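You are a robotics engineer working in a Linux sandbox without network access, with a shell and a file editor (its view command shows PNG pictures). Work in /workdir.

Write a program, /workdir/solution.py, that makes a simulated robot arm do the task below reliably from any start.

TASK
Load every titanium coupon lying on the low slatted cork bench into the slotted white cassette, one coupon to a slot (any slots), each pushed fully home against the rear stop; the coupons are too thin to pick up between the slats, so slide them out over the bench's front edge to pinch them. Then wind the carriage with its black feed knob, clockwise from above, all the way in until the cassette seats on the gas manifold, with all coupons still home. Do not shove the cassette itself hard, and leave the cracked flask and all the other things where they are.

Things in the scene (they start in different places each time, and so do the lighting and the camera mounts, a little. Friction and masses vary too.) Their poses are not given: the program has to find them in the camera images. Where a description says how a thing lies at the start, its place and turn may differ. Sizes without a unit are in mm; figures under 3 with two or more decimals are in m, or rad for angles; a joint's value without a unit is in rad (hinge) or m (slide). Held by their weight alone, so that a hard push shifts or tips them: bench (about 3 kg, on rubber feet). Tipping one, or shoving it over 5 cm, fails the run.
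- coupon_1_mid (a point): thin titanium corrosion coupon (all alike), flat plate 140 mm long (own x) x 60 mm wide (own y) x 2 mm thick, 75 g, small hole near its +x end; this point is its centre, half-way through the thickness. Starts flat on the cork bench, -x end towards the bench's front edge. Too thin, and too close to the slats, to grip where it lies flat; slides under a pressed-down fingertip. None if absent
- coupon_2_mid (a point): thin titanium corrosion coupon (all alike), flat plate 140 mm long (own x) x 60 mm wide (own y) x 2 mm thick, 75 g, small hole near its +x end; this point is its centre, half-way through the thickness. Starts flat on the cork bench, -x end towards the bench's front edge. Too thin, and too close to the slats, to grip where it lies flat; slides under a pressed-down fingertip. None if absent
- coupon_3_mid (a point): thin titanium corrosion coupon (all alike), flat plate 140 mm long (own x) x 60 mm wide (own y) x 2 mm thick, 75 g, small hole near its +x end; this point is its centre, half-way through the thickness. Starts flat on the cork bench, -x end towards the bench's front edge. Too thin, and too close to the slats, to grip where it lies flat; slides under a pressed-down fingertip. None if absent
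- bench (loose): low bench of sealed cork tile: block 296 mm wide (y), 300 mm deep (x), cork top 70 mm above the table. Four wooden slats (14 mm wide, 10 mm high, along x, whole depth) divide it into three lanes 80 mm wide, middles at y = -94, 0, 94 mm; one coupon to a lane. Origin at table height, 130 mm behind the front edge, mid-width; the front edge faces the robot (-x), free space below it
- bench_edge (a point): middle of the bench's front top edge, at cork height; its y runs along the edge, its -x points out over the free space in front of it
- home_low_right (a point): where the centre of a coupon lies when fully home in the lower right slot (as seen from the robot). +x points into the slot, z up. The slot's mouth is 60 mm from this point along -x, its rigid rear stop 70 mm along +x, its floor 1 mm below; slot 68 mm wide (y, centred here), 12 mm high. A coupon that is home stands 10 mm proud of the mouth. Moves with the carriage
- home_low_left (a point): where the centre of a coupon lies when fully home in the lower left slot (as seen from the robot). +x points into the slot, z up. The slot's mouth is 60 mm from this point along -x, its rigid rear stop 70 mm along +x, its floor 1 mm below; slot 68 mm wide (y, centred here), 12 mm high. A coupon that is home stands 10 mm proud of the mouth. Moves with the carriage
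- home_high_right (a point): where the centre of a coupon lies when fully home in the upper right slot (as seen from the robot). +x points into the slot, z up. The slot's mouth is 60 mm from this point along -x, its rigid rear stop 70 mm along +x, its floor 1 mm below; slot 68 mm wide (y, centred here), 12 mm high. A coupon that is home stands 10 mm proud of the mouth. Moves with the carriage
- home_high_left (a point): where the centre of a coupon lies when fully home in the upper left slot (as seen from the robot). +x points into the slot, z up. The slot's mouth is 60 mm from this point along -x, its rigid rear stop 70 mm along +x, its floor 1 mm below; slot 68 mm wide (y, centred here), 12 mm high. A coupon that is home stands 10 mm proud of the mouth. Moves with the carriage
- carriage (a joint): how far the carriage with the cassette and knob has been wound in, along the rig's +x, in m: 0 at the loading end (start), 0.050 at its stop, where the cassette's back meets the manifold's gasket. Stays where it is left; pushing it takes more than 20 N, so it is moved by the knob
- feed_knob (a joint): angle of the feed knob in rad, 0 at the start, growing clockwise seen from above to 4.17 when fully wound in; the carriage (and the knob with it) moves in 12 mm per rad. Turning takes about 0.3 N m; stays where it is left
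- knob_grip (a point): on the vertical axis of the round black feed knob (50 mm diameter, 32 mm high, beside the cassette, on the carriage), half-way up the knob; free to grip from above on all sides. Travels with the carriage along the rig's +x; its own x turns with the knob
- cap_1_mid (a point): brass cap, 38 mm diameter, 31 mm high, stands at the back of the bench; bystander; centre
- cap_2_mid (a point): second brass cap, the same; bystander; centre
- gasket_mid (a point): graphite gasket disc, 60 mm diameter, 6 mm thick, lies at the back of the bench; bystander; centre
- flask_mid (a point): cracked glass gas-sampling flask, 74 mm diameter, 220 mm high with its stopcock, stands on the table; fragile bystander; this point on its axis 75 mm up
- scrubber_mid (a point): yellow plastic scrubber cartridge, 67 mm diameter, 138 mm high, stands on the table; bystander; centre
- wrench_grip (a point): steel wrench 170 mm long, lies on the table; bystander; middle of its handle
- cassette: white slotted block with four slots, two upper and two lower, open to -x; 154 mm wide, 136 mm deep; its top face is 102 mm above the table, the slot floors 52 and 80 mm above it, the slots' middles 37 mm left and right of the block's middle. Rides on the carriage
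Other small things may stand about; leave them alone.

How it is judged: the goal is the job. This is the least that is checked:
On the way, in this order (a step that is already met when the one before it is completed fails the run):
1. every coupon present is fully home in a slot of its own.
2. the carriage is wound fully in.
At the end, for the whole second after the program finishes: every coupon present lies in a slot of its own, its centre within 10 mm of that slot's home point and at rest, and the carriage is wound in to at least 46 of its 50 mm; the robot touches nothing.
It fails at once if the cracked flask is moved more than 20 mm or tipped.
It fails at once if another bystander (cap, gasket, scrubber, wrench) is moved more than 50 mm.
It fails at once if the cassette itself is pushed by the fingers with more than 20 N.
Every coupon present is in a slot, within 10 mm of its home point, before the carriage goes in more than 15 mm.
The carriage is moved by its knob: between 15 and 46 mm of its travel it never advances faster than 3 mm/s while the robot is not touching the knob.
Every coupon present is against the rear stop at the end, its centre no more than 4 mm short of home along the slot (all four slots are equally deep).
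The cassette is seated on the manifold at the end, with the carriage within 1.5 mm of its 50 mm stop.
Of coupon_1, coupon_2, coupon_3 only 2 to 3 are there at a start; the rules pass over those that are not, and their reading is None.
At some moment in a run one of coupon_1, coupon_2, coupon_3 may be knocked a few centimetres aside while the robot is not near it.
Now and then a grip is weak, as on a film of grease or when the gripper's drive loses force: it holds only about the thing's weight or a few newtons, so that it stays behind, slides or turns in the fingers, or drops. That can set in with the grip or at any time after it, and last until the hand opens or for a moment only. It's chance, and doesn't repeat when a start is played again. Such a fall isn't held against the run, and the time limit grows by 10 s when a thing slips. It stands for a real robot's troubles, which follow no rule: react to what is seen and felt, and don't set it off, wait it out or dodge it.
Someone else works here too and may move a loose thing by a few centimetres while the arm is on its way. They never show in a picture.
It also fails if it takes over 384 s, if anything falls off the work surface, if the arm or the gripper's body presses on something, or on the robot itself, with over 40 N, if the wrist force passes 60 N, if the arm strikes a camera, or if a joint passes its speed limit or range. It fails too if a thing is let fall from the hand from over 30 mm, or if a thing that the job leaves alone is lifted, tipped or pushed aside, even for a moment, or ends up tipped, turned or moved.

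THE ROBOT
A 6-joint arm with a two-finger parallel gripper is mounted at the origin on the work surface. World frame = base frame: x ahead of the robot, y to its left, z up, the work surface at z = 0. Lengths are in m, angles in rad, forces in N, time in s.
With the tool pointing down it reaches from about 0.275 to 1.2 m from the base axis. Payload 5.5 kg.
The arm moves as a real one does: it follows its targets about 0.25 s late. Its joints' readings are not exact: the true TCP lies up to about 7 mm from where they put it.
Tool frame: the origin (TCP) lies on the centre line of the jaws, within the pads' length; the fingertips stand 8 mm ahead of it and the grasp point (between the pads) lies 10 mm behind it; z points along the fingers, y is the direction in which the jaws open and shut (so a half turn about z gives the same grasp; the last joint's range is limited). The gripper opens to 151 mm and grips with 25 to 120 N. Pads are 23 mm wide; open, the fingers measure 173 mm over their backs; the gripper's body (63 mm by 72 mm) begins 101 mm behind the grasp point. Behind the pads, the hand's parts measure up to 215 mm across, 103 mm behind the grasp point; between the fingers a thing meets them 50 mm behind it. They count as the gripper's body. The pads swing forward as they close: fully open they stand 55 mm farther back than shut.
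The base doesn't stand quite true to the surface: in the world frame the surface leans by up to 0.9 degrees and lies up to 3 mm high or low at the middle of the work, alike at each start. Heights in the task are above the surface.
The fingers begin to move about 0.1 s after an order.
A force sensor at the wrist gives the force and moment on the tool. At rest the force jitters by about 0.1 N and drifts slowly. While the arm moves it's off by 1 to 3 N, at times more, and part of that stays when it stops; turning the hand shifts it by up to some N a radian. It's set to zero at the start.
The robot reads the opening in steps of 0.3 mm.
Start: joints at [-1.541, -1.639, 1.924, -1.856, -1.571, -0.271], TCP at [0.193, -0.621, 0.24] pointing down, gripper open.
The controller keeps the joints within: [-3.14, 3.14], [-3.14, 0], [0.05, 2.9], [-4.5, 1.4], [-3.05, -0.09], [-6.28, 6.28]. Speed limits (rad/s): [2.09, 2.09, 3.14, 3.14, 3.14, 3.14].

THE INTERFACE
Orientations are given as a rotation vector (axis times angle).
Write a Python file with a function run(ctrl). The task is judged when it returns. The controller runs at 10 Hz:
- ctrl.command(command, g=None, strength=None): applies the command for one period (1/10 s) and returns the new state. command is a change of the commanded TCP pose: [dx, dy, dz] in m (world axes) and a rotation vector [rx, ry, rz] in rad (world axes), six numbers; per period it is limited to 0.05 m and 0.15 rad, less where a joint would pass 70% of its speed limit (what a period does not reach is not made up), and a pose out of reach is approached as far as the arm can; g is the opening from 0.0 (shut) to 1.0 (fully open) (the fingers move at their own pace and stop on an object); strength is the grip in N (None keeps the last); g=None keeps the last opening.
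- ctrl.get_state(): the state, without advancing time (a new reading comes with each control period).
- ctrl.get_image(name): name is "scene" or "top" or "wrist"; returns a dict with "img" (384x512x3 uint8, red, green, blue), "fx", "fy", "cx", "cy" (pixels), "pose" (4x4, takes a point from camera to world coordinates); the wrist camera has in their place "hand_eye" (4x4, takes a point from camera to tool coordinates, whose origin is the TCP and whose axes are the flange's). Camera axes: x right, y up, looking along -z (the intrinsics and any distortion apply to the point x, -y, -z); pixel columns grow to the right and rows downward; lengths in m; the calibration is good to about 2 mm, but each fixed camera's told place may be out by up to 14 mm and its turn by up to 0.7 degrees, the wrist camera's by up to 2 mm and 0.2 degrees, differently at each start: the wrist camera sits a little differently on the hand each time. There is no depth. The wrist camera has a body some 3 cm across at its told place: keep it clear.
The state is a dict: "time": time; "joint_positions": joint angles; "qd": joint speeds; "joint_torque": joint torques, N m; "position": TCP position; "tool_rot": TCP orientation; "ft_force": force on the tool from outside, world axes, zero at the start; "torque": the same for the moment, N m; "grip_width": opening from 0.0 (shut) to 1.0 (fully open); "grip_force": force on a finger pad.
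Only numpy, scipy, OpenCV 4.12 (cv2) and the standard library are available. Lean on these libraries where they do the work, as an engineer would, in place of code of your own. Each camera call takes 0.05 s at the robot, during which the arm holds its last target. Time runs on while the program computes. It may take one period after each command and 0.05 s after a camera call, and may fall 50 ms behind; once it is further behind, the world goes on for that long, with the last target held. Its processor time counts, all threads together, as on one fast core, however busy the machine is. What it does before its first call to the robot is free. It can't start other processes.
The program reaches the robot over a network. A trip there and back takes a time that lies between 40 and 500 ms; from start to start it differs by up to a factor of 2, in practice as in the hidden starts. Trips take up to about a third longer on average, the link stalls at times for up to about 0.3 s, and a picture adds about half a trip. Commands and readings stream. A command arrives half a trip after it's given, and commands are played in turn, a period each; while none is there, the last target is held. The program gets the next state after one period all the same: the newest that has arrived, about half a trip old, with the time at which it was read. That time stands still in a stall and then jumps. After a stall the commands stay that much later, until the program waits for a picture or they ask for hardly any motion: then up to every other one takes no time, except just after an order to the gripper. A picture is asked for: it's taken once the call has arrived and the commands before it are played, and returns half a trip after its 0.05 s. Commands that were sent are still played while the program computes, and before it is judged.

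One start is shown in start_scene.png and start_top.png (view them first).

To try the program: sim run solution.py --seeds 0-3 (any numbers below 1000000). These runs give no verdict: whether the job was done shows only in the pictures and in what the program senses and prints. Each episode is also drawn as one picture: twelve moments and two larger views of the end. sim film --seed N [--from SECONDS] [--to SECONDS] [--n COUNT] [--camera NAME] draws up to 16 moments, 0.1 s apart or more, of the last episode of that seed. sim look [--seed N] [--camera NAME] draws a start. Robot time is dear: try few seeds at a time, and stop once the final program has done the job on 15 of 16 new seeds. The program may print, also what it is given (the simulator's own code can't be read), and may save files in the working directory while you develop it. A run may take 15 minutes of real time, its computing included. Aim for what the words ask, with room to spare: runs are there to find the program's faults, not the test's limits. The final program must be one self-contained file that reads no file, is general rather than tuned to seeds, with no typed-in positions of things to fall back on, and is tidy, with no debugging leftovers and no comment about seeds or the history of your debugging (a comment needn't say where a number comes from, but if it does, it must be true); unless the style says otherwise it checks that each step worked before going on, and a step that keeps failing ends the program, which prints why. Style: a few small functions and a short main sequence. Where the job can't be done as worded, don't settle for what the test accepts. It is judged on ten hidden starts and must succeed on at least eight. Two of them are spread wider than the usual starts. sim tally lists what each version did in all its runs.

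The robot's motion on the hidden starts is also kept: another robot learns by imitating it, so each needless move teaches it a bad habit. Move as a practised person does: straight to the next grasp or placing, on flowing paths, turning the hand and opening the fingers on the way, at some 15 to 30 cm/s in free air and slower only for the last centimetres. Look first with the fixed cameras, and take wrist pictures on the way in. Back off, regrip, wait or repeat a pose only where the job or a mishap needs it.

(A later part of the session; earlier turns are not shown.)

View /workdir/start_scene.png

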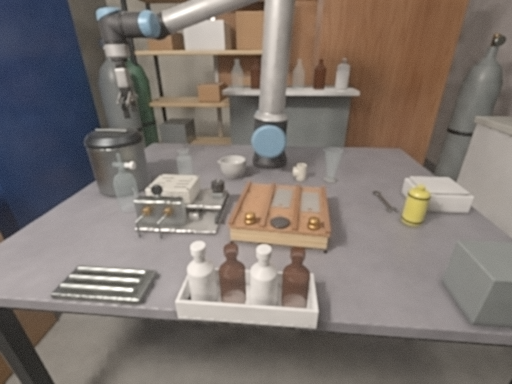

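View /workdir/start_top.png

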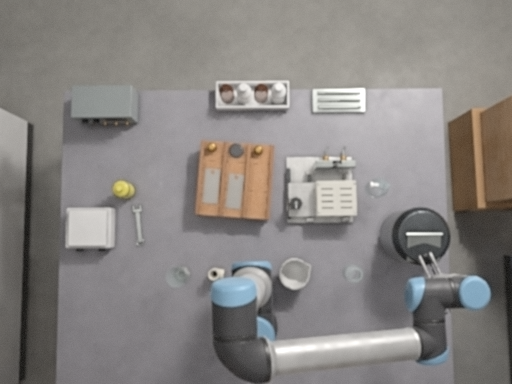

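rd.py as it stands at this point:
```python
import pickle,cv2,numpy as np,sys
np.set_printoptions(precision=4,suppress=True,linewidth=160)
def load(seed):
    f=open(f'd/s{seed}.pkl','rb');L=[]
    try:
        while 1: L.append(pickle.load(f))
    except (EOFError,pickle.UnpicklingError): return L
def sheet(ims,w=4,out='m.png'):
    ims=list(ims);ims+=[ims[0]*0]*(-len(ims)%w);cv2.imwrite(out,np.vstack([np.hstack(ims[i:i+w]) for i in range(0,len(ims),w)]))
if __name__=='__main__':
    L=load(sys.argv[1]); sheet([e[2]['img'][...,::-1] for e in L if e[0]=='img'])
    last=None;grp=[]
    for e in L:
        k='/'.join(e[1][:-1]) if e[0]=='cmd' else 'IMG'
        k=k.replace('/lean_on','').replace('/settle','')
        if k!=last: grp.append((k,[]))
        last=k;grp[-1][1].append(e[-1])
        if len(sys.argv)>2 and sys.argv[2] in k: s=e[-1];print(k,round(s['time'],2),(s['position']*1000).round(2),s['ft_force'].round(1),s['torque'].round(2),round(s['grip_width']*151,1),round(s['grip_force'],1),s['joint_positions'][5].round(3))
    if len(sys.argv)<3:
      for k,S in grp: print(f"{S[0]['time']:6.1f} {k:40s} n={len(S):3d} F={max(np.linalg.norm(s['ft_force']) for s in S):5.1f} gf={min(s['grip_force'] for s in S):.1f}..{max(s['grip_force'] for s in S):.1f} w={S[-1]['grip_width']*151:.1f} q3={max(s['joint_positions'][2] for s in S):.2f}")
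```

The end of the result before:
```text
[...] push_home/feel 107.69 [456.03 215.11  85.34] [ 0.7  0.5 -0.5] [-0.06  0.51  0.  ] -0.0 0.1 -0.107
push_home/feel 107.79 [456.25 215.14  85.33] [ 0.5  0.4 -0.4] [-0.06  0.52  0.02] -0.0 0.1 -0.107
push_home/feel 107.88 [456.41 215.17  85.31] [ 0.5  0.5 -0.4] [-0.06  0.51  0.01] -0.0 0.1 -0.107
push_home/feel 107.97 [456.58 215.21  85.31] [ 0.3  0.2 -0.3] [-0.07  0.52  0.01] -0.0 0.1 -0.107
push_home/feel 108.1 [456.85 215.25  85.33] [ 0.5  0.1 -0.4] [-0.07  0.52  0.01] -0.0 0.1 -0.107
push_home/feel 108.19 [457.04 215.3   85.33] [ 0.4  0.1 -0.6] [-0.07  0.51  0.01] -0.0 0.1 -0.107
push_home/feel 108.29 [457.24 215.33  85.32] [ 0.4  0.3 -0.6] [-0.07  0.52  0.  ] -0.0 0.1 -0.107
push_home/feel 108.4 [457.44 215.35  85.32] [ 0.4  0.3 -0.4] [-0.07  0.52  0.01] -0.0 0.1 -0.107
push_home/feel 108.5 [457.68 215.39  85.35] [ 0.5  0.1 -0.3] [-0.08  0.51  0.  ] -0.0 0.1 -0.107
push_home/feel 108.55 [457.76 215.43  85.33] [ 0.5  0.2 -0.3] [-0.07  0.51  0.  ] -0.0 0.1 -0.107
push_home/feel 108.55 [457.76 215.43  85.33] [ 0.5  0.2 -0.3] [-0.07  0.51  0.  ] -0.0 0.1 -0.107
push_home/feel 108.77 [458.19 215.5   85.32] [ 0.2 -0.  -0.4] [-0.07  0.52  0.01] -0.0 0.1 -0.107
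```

```bash
cd /workdir && sim film --seed 4 --from 97.6 --to 101.4 --n 16 --camera wrist; sim film --help; python3 rd.py 4 insert | tail -50;  python3 rd.py 4 push_home | grep -E " (98|99)\.[0-9]+ "
```

```text
picture: /workdir/pics/part_1_4.png
usage: sim film [-h] [--seed SEED] [--from START] [--to STOP] [--n N]
                [--camera CAMERA]

options:
  -h, --help       show this help message and exit
  --seed SEED
  --from START
  --to STOP
  --n N
  --camera CAMERA
insert/set_fingers 42.93 [461.63 140.95  82.57] [ 0.8  0.1 -0.6] [ 0.03 -0.04  0.  ] 57.8 42.4 -0.256
insert/set_fingers 43.01 [462.32 141.09  82.5 ] [ 1.  -0.1 -1.3] [ 0.03 -0.04 -0.  ] 57.8 42.4 -0.255
insert/set_fingers 43.12 [462.82 141.19  82.46] [ 1.   0.2 -1.1] [ 0.02 -0.03  0.01] 57.8 42.4 -0.255
insert/set_fingers 43.23 [463.11 141.22  82.49] [ 0.6  0.  -0.1] [ 0.03 -0.04  0.01] 69.0 0.0 -0.255
insert/glide 71.22 [358.54 192.2  129.32] [ 1.1  0.3 -0.2] [ 0.12 -0.07  0.  ] 57.8 41.6 -0.134
insert/glide 71.27 [358.48 193.46 129.31] [ 0.5 -0.4 -1.6] [0.07 0.03 0.01] 57.6 46.9 -0.132
insert/glide 71.42 [358.45 195.94 128.77] [ 0.4  0.4 -0.2] [ 0.05 -0.06  0.  ] 57.6 46.4 -0.127
insert/glide 71.52 [358.36 196.49 127.3 ] [ 0.9  0.1 -1. ] [ 0.04 -0.04  0.  ] 57.6 46.4 -0.126
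insert/glide 71.58 [358.42 196.69 125.79] [ 1.2  0.  -0.1] [ 0.03 -0.07 -0.  ] 57.6 46.4 -0.126
insert/glide 71.72 [358.41 196.88 116.78] [1.4 0.6 0.2] [ 0.02 -0.03  0.01] 57.6 46.4 -0.126
insert/glide 71.81 [358.3  196.97 107.71] [-0.1  0.8 -0.7] [ 0.02  0.03 -0.  ] 57.6 46.4 -0.126
insert/glide 71.92 [358.62 197.12  96.85] [ 0.1  0.8 -0.8] [-0.    0.11  0.01] 57.6 46.4 -0.126
insert/glide 72.03 [359.84 197.4   90.72] [ 0.4 -0.4 -1.5] [-0.01  0.13  0.01] 57.6 46.4 -0.125
insert/glide 72.09 [361.13 197.68  88.3 ] [ 0.1  0.1 -1. ] [0.01 0.13 0.  ] 57.6 46.4 -0.125
insert/glide 72.22 [364.22 198.22  85.91] [-0.3  0.  -1.3] [-0.    0.12  0.01] 57.6 46.4 -0.124
insert/glide 72.32 [366.96 198.73  85.07] [ 0.5 -0.2 -1. ] [-0.    0.11  0.01] 57.6 46.4 -0.123
insert/glide 72.42 [370.06 199.29  84.67] [ 0.1 -0.5 -1.6] [-0.01  0.1   0.01] 57.6 46.4 -0.122
insert/glide 72.5 [372.22 199.7   84.52] [ 1.4 -0.2 -1. ] [-0.    0.09  0.01] 57.6 46.4 -0.121
insert/glide 72.97 [379.66 201.33  82.45] [-23.4  -5.1   4.3] [-1.68  9.32 -0.28] 57.6 46.6 -0.118
insert/glide 73.03 [380.07 201.41  82.48] [-23.4  -4.8   4.2] [-1.68  9.27 -0.28] 57.6 46.6 -0.118
insert/glide 95.36 [359.82 196.94 129.49] [ 0.8 -0.6 -0.6] [0.02 0.01 0.02] 58.1 26.7 -0.095
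insert/glide 95.44 [359.65 197.06 129.4 ] [ 1.1 -0.  -0.6] [0.01 0.   0.01] 58.1 26.7 -0.102
insert/glide 95.51 [359.57 197.12 129.29] [ 1.  -0.5 -0.5] [0.01 0.01 0.01] 58.1 26.7 -0.106
insert/glide 95.64 [359.63 197.16 127.18] [ 0.5 -0.2  0.7] [0.01 0.02 0.01] 58.1 26.7 -0.11
insert/glide 95.71 [359.69 197.18 124.23] [ 0.7 -0.6 -0.4] [0.02 0.02 0.  ] 58.1 26.7 -0.11
insert/glide 95.85 [359.85 197.24 113.57] [ 1.8 -0.8 -1.2] [0.01 0.05 0.02] 58.1 26.7 -0.111
insert/glide 95.95 [360.39 197.39 105.89] [ 1.3  0.9 -1.6] [0.02 0.05 0.01] 58.1 26.7 -0.111
insert/glide 96.06 [361.86 197.66 100.06] [ 1.   0.2 -1. ] [ 0.02  0.06 -0.  ] 58.1 26.7 -0.111
insert/glide 96.16 [363.98 198.07  97.11] [ 1.  -0.3 -1.2] [0.02 0.04 0.01] 58.1 26.7 -0.11
insert/glide 96.26 [366.53 198.53  95.62] [ 0.5  0.3 -0.4] [0.02 0.05 0.  ] 58.1 26.7 -0.109
insert/glide 96.33 [368.6  198.93  95.05] [ 1.1  0.  -1.1] [0.02 0.03 0.  ] 58.1 26.7 -0.108
insert/glide 96.45 [371.95 199.54  94.61] [ 1.   0.1 -1.2] [0.02 0.03 0.01] 58.1 26.7 -0.107
insert/glide 96.54 [374.59 200.04  94.44] [ 0.4  0.4 -0.9] [0.01 0.03 0.01] 58.1 26.7 -0.107
insert/glide 96.65 [377.75 200.61  94.35] [ 1.1  0.3 -0.8] [ 0.02  0.02 -0.  ] 58.1 26.7 -0.106
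insert/glide 97.09 [385.21 201.99  94.28] [ 0.8 -0.1 -1.3] [0.02 0.02 0.01] 58.1 26.7 -0.103
insert/glide 97.17 [385.46 202.06  94.28] [ 0.5  0.  -1.2] [0.01 0.03 0.01] 58.1 26.7 -0.103
insert/glide 97.28 [385.93 202.14  94.24] [ 0.4 -0.1 -1.3] [0.01 0.06 0.01] 58.1 26.7 -0.103
insert/glide 97.35 [386.77 202.31  94.17] [-0.1 -0.1 -1.2] [-0.01  0.1   0.  ] 58.1 26.7 -0.103
insert/glide 97.47 [390.96 203.08  94.12] [ 0.1 -0.7 -1.4] [-0.02  0.12  0.01] 58.1 26.7 -0.102
insert/glide 97.58 [397.71 204.31  93.98] [-0.6 -0.6 -0.9] [ 0.    0.09 -0.  ] 58.1 26.7 -0.1
insert/glide 97.68 [405.76 205.81  93.83] [ 0.1 -0.1 -0.7] [0.01 0.07 0.01] 58.1 26.7 -0.098
insert/glide 97.79 [415.44 207.59  93.57] [ 0.8 -0.3 -0.1] [0.01 0.05 0.  ] 58.1 26.7 -0.095
insert/glide 97.88 [423.11 208.98  93.36] [ 0.3  0.1 -1.3] [0.01 0.02 0.01] 58.1 26.7 -0.094
insert 97.98 [432.53 210.73  93.04] [0.7 0.7 0. ] [ 0.03 -0.02  0.01] 58.1 26.7 -0.091
insert 98.1 [440.63 212.22  92.73] [ 1.2  0.4 -0.3] [ 0.02 -0.06  0.01] 58.1 26.7 -0.089
insert 98.2 [445.03 213.07  92.51] [ 1.5  0.5 -0.4] [ 0.04 -0.05  0.01] 58.1 26.7 -0.088
insert/set_fingers 98.29 [447.3  213.51  92.44] [ 0.5  0.4 -0.4] [ 0.04 -0.01 -0.  ] 58.1 26.7 -0.088
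insert/set_fingers 98.39 [448.59 213.74  92.32] [ 0.2  0.4 -1. ] [0.02 0.01 0.  ] 58.1 26.7 -0.088
insert/set_fingers 98.49 [449.22 213.87  92.28] [ 0.4  0.2 -1.3] [0.02 0.02 0.01] 57.0 44.2 -0.088
insert/set_fingers 98.6 [449.59 213.95  92.32] [0.5 0.  0. ] [ 0.03 -0.01 -0.  ] 69.8 0.0 -0.087
push_home/glide 98.67 [449.73 213.97  92.34] [ 0.5 -0.1 -0. ] [ 0.01 -0.01  0.  ] 70.1 0.0 -0.087
push_home/glide 98.8 [449.81 213.99  92.33] [ 0.3  0.1 -0.1] [0.02 0.   0.01] 70.1 0.0 -0.087
push_home/glide 98.89 [449.79 213.96  92.34] [ 1.  -0.   0.1] [ 0.02 -0.07  0.01] 70.1 0.0 -0.087
push_home/glide 98.98 [448.51 213.68  92.27] [ 1.3 -0.   0.3] [ 0.06 -0.17  0.  ] 70.1 0.0 -0.088
push_home/glide 99.08 [443.39 212.69  91.87] [2.1 0.5 0.8] [ 0.05 -0.22  0.01] 70.1 0.0 -0.091
push_home/glide 99.13 [438.89 211.81  91.6 ] [ 3.8 -0.3  0.3] [ 0.04 -0.19  0.01] 70.1 0.0 -0.094
push_home 99.3 [416.68 207.62  89.94] [0.8 0.1 0.1] [-0.04  0.28  0.01] 70.1 0.0 -0.108
push_home 99.4 [403.69 205.27  88.52] [-0.2 -0.3  0.4] [-0.06  0.49  0.01] 70.1 0.0 -0.116
push_home 99.5 [394.86 203.7   87.17] [ 0.3 -0.1 -0.7] [-0.07  0.54  0.  ] 70.1 0.0 -0.123
push_home/glide 99.58 [390.9  203.    86.51] [-0.4  0.5 -0.8] [-0.06  0.51  0.01] 70.1 0.0 -0.126
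push_home/glide 99.68 [387.77 202.43  85.91] [ 0.2  0.3 -0.2] [-0.06  0.48 -0.  ] 70.1 0.0 -0.128
push_home/glide 99.78 [386.41 202.17  85.62] [0.8 0.1 0.1] [-0.07  0.45  0.02] 70.1 0.0 -0.129
push_home/glide 99.9 [386.   202.11  85.45] [ 0.5 -0.1  0. ] [-0.07  0.46  0.01] 60.9 0.0 -0.13
push_home/glide 99.99 [386.8  202.28  85.4 ] [ 0.4 -0.4 -0.1] [-0.07  0.47  0.01] 46.4 0.0 -0.129
```

View /workdir/pics/part_1_4.png

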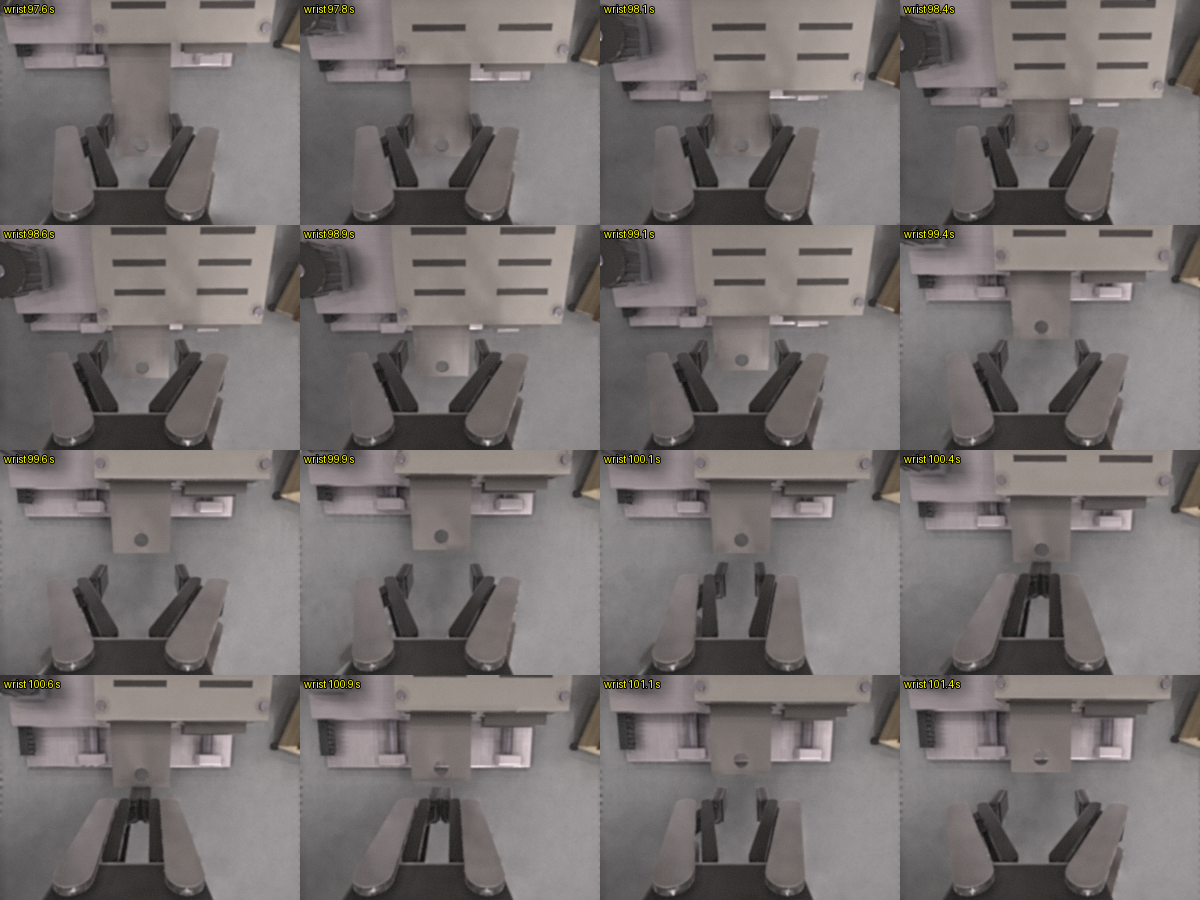

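```bash
cd /workdir && awk '/^seed 4:/,/^seed 5:/' last.txt | grep -E "held|push|pinch|slip|table|touch"; awk '/^seed 6:/,0' last.txt | grep -E "seed|held|push|pinch|slip|table|touch"; python3 rd.py 6 | head -70
```

```bash
cd /workdir && cat > gf.py <<'E'
from rd import *
for seed in sys.argv[1:]:
    L=load(seed); prev=None
    for e in L:
        if e[0]!='cmd': continue
        k='/'.join(e[1][:-1]); s=e[-1]
        hold=('carry' in k or k=='insert/glide' or 'pinch_and_lift/glide' in k or k.endswith('pinch_and_lift/settle'))
        if hold and prev is not None and abs(s['grip_force']-prev)>0.15: print(seed,k,round(s['time'],2),round(prev,2),'->',round(s['grip_force'],2),round(s['grip_width']*151,1))
        prev=s['grip_force'] if hold else None
E
python3 gf.py 0 1 2 4 5 6 7 8 9 10 11 12 13
```

```text
   0.2 IMG                                      n=  1 F=  0.1 gf=0.0..0.0 w=150.9 q3=1.92
   0.6 __init__/search/look/glide               n= 38 F=  3.0 gf=0.0..0.0 w=0.0 q3=2.19
   4.3 __init__/search/look                     n=  6 F=  1.8 gf=0.0..0.0 w=-0.0 q3=2.09
   5.2 IMG                                      n=  1 F=  0.8 gf=0.0..0.0 w=0.0 q3=2.02
   5.3 take_from_lane/search/look/glide         n= 12 F=  2.8 gf=0.0..0.0 w=0.0 q3=2.06
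   6.5 take_from_lane/search/look               n=  4 F=  2.6 gf=0.0..0.0 w=0.0 q3=2.06
   7.1 IMG                                      n=  1 F=  1.0 gf=0.0..0.0 w=0.0 q3=2.06
   7.3 take_from_lane/slide_out/glide           n= 11 F=  2.2 gf=0.0..0.0 w=0.0 q3=2.11
   8.4 take_from_lane/slide_out/feel            n= 33 F=  5.1 gf=0.0..2.0 w=0.0 q3=2.13
  11.7 take_from_lane/slide_out                 n= 20 F= 13.9 gf=2.8..6.1 w=0.0 q3=2.26
  13.7 take_from_lane/glide                     n= 11 F=  8.5 gf=0.0..3.9 w=84.6 q3=2.30
  14.6 take_from_lane                           n=  4 F=  1.6 gf=0.0..0.0 w=86.0 q3=2.33
  15.2 take_from_lane/pinch_and_lift/set_fingers n=  5 F=  6.6 gf=0.0..41.2 w=57.8 q3=2.33
  15.7 take_from_lane/pinch_and_lift/glide      n=  5 F=  5.4 gf=41.3..42.4 w=57.8 q3=2.33
  16.2 take_from_lane/pinch_and_lift            n=  2 F=  1.2 gf=42.4..42.4 w=57.8 q3=2.32
  16.6 IMG                                      n=  1 F=  1.0 gf=42.2..42.2 w=56.4 q3=2.31
  16.7 take_from_lane/pinch_and_lift/glide      n=  6 F=  3.0 gf=42.3..44.3 w=56.4 q3=2.32
  17.3 take_from_lane/pinch_and_lift            n=  5 F= 14.8 gf=0.0..44.1 w=10.3 q3=2.33
  17.8 take_from_lane/pinch_and_lift/set_fingers n=  7 F=  1.2 gf=0.0..29.1 w=68.4 q3=2.33
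  18.5 take_from_lane/search/look/glide         n= 10 F=  2.4 gf=0.0..0.0 w=19.6 q3=2.33
  19.5 take_from_lane/search/look               n=  4 F=  2.5 gf=0.0..0.0 w=0.0 q3=2.18
  20.1 IMG                                      n=  1 F=  0.8 gf=0.0..0.0 w=-0.0 q3=2.11
  20.1 take_from_table/seek_on_table/look/glide n=  8 F=  1.9 gf=0.0..0.0 w=63.7 q3=2.11
  21.0 take_from_table/seek_on_table/look       n=  6 F=  2.3 gf=0.0..0.0 w=70.1 q3=2.00
  21.9 IMG                                      n=  1 F=  0.4 gf=0.0..0.0 w=70.1 q3=1.89
  22.0 take_from_table/seek_on_table/look/glide n= 15 F=  2.3 gf=0.0..0.0 w=70.1 q3=2.20
  23.5 take_from_table/seek_on_table/look       n=  4 F=  1.4 gf=0.0..0.0 w=70.1 q3=2.26
  24.1 IMG                                      n=  1 F=  0.3 gf=0.0..0.0 w=70.1 q3=2.27
  24.1 take_from_table/glide                    n= 17 F=  1.6 gf=0.0..0.0 w=70.1 q3=2.40
  25.9 take_from_table/feel                     n= 78 F=  7.5 gf=0.0..3.2 w=70.1 q3=2.42
  33.6 take_from_table                          n=  7 F= 17.5 gf=0.0..7.8 w=70.1 q3=2.42
  34.4 take_from_table/pinch_and_lift/set_fingers n=  4 F= 11.3 gf=0.0..24.5 w=58.4 q3=2.41
  34.8 take_from_table/pinch_and_lift/glide     n=  5 F=  5.0 gf=25.5..26.6 w=58.1 q3=2.41
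  35.3 take_from_table/pinch_and_lift           n=  2 F=  1.0 gf=26.6..26.6 w=58.1 q3=2.40
  35.7 IMG                                      n=  1 F=  0.9 gf=26.6..26.6 w=58.1 q3=2.39
  35.8 carry/glide                              n= 21 F=  2.4 gf=26.6..26.6 w=58.1 q3=2.39
  38.2 IMG                                      n=  1 F=  1.8 gf=26.6..26.6 w=58.1 q3=2.35
  38.3 insert/glide                             n= 14 F=  1.7 gf=26.6..26.6 w=58.1 q3=2.39
  39.9 IMG                                      n=  1 F=  1.0 gf=26.6..26.6 w=58.1 q3=2.38
  40.0 insert/glide                             n=  9 F=  1.8 gf=26.6..26.6 w=58.1 q3=2.37
  40.9 insert                                   n=  3 F=  1.3 gf=26.6..26.6 w=58.1 q3=2.32
  41.2 insert/set_fingers                       n=  4 F=  1.1 gf=0.0..44.2 w=69.8 q3=2.31
  41.6 push_home/glide                          n=  6 F=  2.1 gf=0.0..0.0 w=70.1 q3=2.37
  42.2 push_home                                n=  3 F=  2.1 gf=0.0..0.0 w=70.1 q3=2.44
  42.5 push_home/glide                          n= 12 F=  1.5 gf=0.0..0.1 w=-0.0 q3=2.46
  43.6 push_home/feel                           n= 26 F=  4.3 gf=0.1..1.6 w=0.0 q3=2.41
  46.3 take_from_lane/search/look/glide         n= 20 F=  7.4 gf=0.0..2.8 w=0.0 q3=2.39
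  48.3 take_from_lane/search/look               n=  5 F=  2.1 gf=0.0..0.0 w=0.0 q3=2.05
  48.9 IMG                                      n=  1 F=  0.6 gf=0.0..0.0 w=0.0 q3=1.99
  49.0 take_from_lane/slide_out/glide           n= 11 F=  2.4 gf=0.0..0.0 w=0.0 q3=2.03
  50.1 take_from_lane/slide_out/feel            n= 23 F=  3.9 gf=0.0..1.7 w=0.0 q3=2.04
  52.4 take_from_lane/slide_out                 n= 25 F=  9.9 gf=2.6..4.6 w=0.0 q3=2.26
  55.0 take_from_lane/glide                     n= 11 F=  8.7 gf=0.0..4.1 w=86.0 q3=2.32
  56.0 take_from_lane                           n=  4 F=  1.9 gf=0.0..0.0 w=86.0 q3=2.34
  56.5 take_from_lane/pinch_and_lift/set_fingers n=  5 F=  4.0 gf=0.0..26.2 w=58.7 q3=2.34
  57.0 take_from_lane/pinch_and_lift/glide      n=  5 F=  5.4 gf=5.6..42.3 w=59.8 q3=2.34
  57.5 take_from_lane/pinch_and_lift            n=  2 F=  1.5 gf=0.0..5.1 w=45.3 q3=2.33
  57.9 IMG                                      n=  1 F=  0.4 gf=0.0..0.0 w=0.0 q3=2.32
  57.9 take_from_lane/pinch_and_lift/set_fingers n=  7 F=  0.7 gf=0.0..0.0 w=69.8 q3=2.32
  58.6 take_from_lane/search/look/glide         n=  9 F=  2.3 gf=0.0..0.0 w=41.1 q3=2.32
  59.5 take_from_lane/search/look               n=  5 F=  1.3 gf=0.0..0.0 w=0.0 q3=2.20
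  60.3 IMG                                      n=  1 F=  0.3 gf=0.0..0.0 w=0.0 q3=2.12
  60.4 take_from_lane/slide_out/glide           n= 11 F=  2.0 gf=0.0..0.0 w=0.0 q3=2.24
  61.5 take_from_lane/slide_out/feel            n= 15 F=  5.2 gf=0.0..2.3 w=0.0 q3=2.27
  63.0 take_from_lane/slide_out                 n=  4 F= 14.4 gf=3.9..6.6 w=0.0 q3=2.27
  63.4 take_from_lane/glide                     n= 11 F=  7.3 gf=0.0..3.8 w=86.0 q3=2.32
  64.5 take_from_lane                           n=  3 F=  1.6 gf=0.0..0.0 w=86.0 q3=2.34
  64.8 take_from_lane/pinch_and_lift/set_fingers n=  5 F=  5.4 gf=0.0..41.3 w=57.8 q3=2.35
  65.3 take_from_lane/pinch_and_lift/glide      n=  5 F=  6.1 gf=41.3..42.4 w=57.8 q3=2.35
  65.8 take_from_lane/pinch_and_lift            n=  2 F=  1.7 gf=42.4..42.4 w=57.8 q3=2.33
Exception ignored on flushing sys.stdout:
BrokenPipeError: [Errno 32] Broken pipe
```

```text
0 take_from_lane/pinch_and_lift/glide 15.59 41.41 -> 42.36 57.8
0 take_from_lane/pinch_and_lift/glide 38.17 41.43 -> 42.41 57.8
1 take_from_lane/pinch_and_lift/glide/step 14.9 41.24 -> 41.56 57.8
1 take_from_lane/pinch_and_lift/glide/step 14.99 41.56 -> 42.35 57.8
1 carry/glide/step 16.81 42.37 -> 9.66 59.2
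1 carry/glide/step 16.91 9.66 -> 0.0 74.0
1 take_from_table/pinch_and_lift/glide/step 27.02 40.71 -> 42.44 57.0
1 take_from_lane/pinch_and_lift/glide/step 48.62 41.36 -> 42.39 57.8
1 carry/glide/step 50.29 42.41 -> 5.08 59.8
1 carry/glide/step 50.39 5.08 -> 2.74 59.8
1 carry/glide/step 50.79 2.87 -> 42.88 57.8
1 carry/glide/step 50.88 42.88 -> 44.48 57.8
1 carry/glide/step 50.97 44.48 -> 44.86 57.8
1 take_from_table/pinch_and_lift/glide/step 70.86 40.48 -> 43.47 57.3
1 take_from_table/pinch_and_lift/glide/step 71.0 43.47 -> 35.78 57.6
1 take_from_table/pinch_and_lift/glide/step 71.1 35.78 -> 29.22 58.1
1 take_from_table/pinch_and_lift/glide/step 71.17 29.22 -> 27.35 58.1
1 take_from_table/pinch_and_lift/glide/step 84.97 40.6 -> 40.89 57.3
1 take_from_table/pinch_and_lift/glide/step 85.1 40.89 -> 42.42 57.0
4 take_from_lane/pinch_and_lift/glide 15.07 41.42 -> 41.57 57.8
4 take_from_lane/pinch_and_lift/glide 15.18 41.57 -> 42.37 57.8
4 take_from_lane/pinch_and_lift/glide 37.04 41.37 -> 42.42 57.8
4 take_from_lane/pinch_and_lift/glide 58.85 41.28 -> 5.97 59.8
4 take_from_lane/pinch_and_lift/glide 58.96 5.97 -> 3.72 59.8
4 take_from_lane/pinch_and_lift/settle 59.24 3.52 -> 3.29 59.8
4 take_from_lane/pinch_and_lift/settle 59.35 3.29 -> 0.0 50.0
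4 take_from_lane/pinch_and_lift/glide 67.83 41.26 -> 42.41 57.8
4 insert/glide 71.22 42.43 -> 41.57 57.8
4 insert/glide 71.27 41.57 -> 46.86 57.6
4 insert/glide 71.42 46.86 -> 46.37 57.6
4 insert/glide 72.97 46.37 -> 46.63 57.6
4 take_from_table/pinch_and_lift/glide 91.97 25.43 -> 26.6 58.1
5 take_from_lane/pinch_and_lift/glide 14.61 41.32 -> 42.35 57.8
5 take_from_lane/pinch_and_lift/glide 37.19 41.06 -> 41.61 57.8
5 take_from_lane/pinch_and_lift/settle 37.47 41.61 -> 42.35 57.8
6 take_from_lane/pinch_and_lift/glide 15.98 41.37 -> 42.34 57.8
6 take_from_lane/pinch_and_lift/glide 17.05 42.28 -> 42.8 56.4
6 take_from_lane/pinch_and_lift/glide 17.19 42.8 -> 44.31 56.4
6 take_from_lane/pinch_and_lift/settle 17.3 44.31 -> 42.38 56.4
6 take_from_lane/pinch_and_lift/settle 17.41 42.38 -> 44.12 56.2
6 take_from_lane/pinch_and_lift/settle 17.51 44.12 -> 40.36 53.9
6 take_from_lane/pinch_and_lift/settle 17.6 40.36 -> 0.0 38.3
6 take_from_lane/pinch_and_lift/settle 17.71 0.0 -> 3.32 10.3
6 take_from_table/pinch_and_lift/glide 34.98 25.49 -> 26.25 58.1
6 take_from_table/pinch_and_lift/glide 35.06 26.25 -> 26.57 58.1
6 take_from_lane/pinch_and_lift/glide 57.03 41.41 -> 42.3 57.8
6 take_from_lane/pinch_and_lift/glide 57.14 42.3 -> 6.41 59.8
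6 take_from_lane/pinch_and_lift/glide 57.23 6.41 -> 5.84 59.8
6 take_from_lane/pinch_and_lift/glide 57.36 5.84 -> 5.61 59.8
6 take_from_lane/pinch_and_lift/settle 57.46 5.61 -> 5.08 59.8
6 take_from_lane/pinch_and_lift/settle 57.54 5.08 -> 0.0 45.3
6 take_from_lane/pinch_and_lift/glide 65.53 41.33 -> 42.08 57.8
6 take_from_lane/pinch_and_lift/glide 65.62 42.08 -> 42.37 57.8
7 take_from_lane/pinch_and_lift/glide 16.62 41.28 -> 42.38 57.8
7 take_from_lane/pinch_and_lift/glide 40.22 41.38 -> 42.32 57.8
8 take_from_lane/pinch_and_lift/glide 16.39 41.48 -> 42.37 57.8
8 take_from_table/pinch_and_lift/glide 42.62 25.45 -> 26.41 58.1
8 take_from_table/pinch_and_lift/glide 42.73 26.41 -> 26.59 58.1
8 take_from_table/pinch_and_lift/glide 66.19 25.41 -> 26.21 58.1
8 take_from_table/pinch_and_lift/glide 66.28 26.21 -> 26.59 58.1
8 take_from_table/pinch_and_lift/glide 91.88 25.51 -> 26.53 58.1
8 take_from_table/pinch_and_lift/glide 115.29 25.44 -> 26.27 58.1
8 take_from_table/pinch_and_lift/glide 115.4 26.27 -> 26.59 58.1
8 take_from_table/pinch_and_lift/glide 141.91 25.5 -> 26.55 58.1
9 take_from_lane/pinch_and_lift/glide 14.73 41.4 -> 41.83 57.8
9 take_from_lane/pinch_and_lift/glide 14.82 41.83 -> 42.4 57.8
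9 take_from_lane/pinch_and_lift/glide 35.64 41.27 -> 19.39 58.9
9 take_from_lane/pinch_and_lift/glide 35.74 19.39 -> 12.1 59.2
9 take_from_lane/pinch_and_lift/glide 35.84 12.1 -> 11.94 59.2
9 take_from_lane/pinch_and_lift/settle 36.02 11.87 -> 11.62 59.2
9 take_from_lane/pinch_and_lift/settle 36.14 11.62 -> 0.01 52.8
9 take_from_lane/pinch_and_lift/glide 44.41 41.25 -> 41.47 57.8
9 take_from_lane/pinch_and_lift/glide 44.51 41.47 -> 42.34 57.8
9 take_from_lane/pinch_and_lift/glide 65.5 41.43 -> 42.38 57.8
10 take_from_lane/pinch_and_lift/glide 15.22 41.31 -> 42.36 57.8
10 take_from_lane/pinch_and_lift/glide 37.4 41.39 -> 41.87 57.8
10 take_from_lane/pinch_and_lift/glide 37.51 41.87 -> 42.39 57.8
10 take_from_lane/pinch_and_lift/glide 58.23 41.43 -> 41.75 57.8
10 take_from_lane/pinch_and_lift/glide 58.32 41.75 -> 42.4 57.8
11 take_from_lane/pinch_and_lift/glide 16.27 42.59 -> 42.33 57.8
11 take_from_lane/pinch_and_lift/glide 16.37 42.33 -> 27.87 58.4
11 take_from_lane/pinch_and_lift/glide 16.45 27.87 -> 27.66 58.4
11 take_from_lane/pinch_and_lift/glide 16.57 27.66 -> 27.45 58.4
11 take_from_lane/pinch_and_lift/settle 16.68 27.45 -> 49.02 57.6
11 take_from_lane/pinch_and_lift/settle 16.74 49.02 -> 45.5 57.6
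11 take_from_lane/pinch_and_lift/glide 41.02 41.31 -> 42.36 57.8
12 take_from_lane/pinch_and_lift/glide 14.4 41.27 -> 41.69 57.8
12 take_from_lane/pinch_and_lift/glide 14.48 41.69 -> 42.39 57.8
12 take_from_lane/pinch_and_lift/glide 14.6 42.39 -> 41.38 57.8
12 take_from_lane/pinch_and_lift/settle 14.69 41.38 -> 43.8 57.6
12 take_from_lane/pinch_and_lift/glide 38.26 41.3 -> 41.78 57.8
12 take_from_lane/pinch_and_lift/glide 38.34 41.78 -> 42.41 57.8
13 take_from_lane/pinch_and_lift/glide 16.32 41.26 -> 41.49 57.8
13 take_from_lane/pinch_and_lift/glide 16.44 41.49 -> 42.38 57.8
13 take_from_lane/pinch_and_lift/glide 41.86 41.35 -> 41.88 57.8
13 take_from_lane/pinch_and_lift/glide 41.97 41.88 -> 42.4 57.8
```

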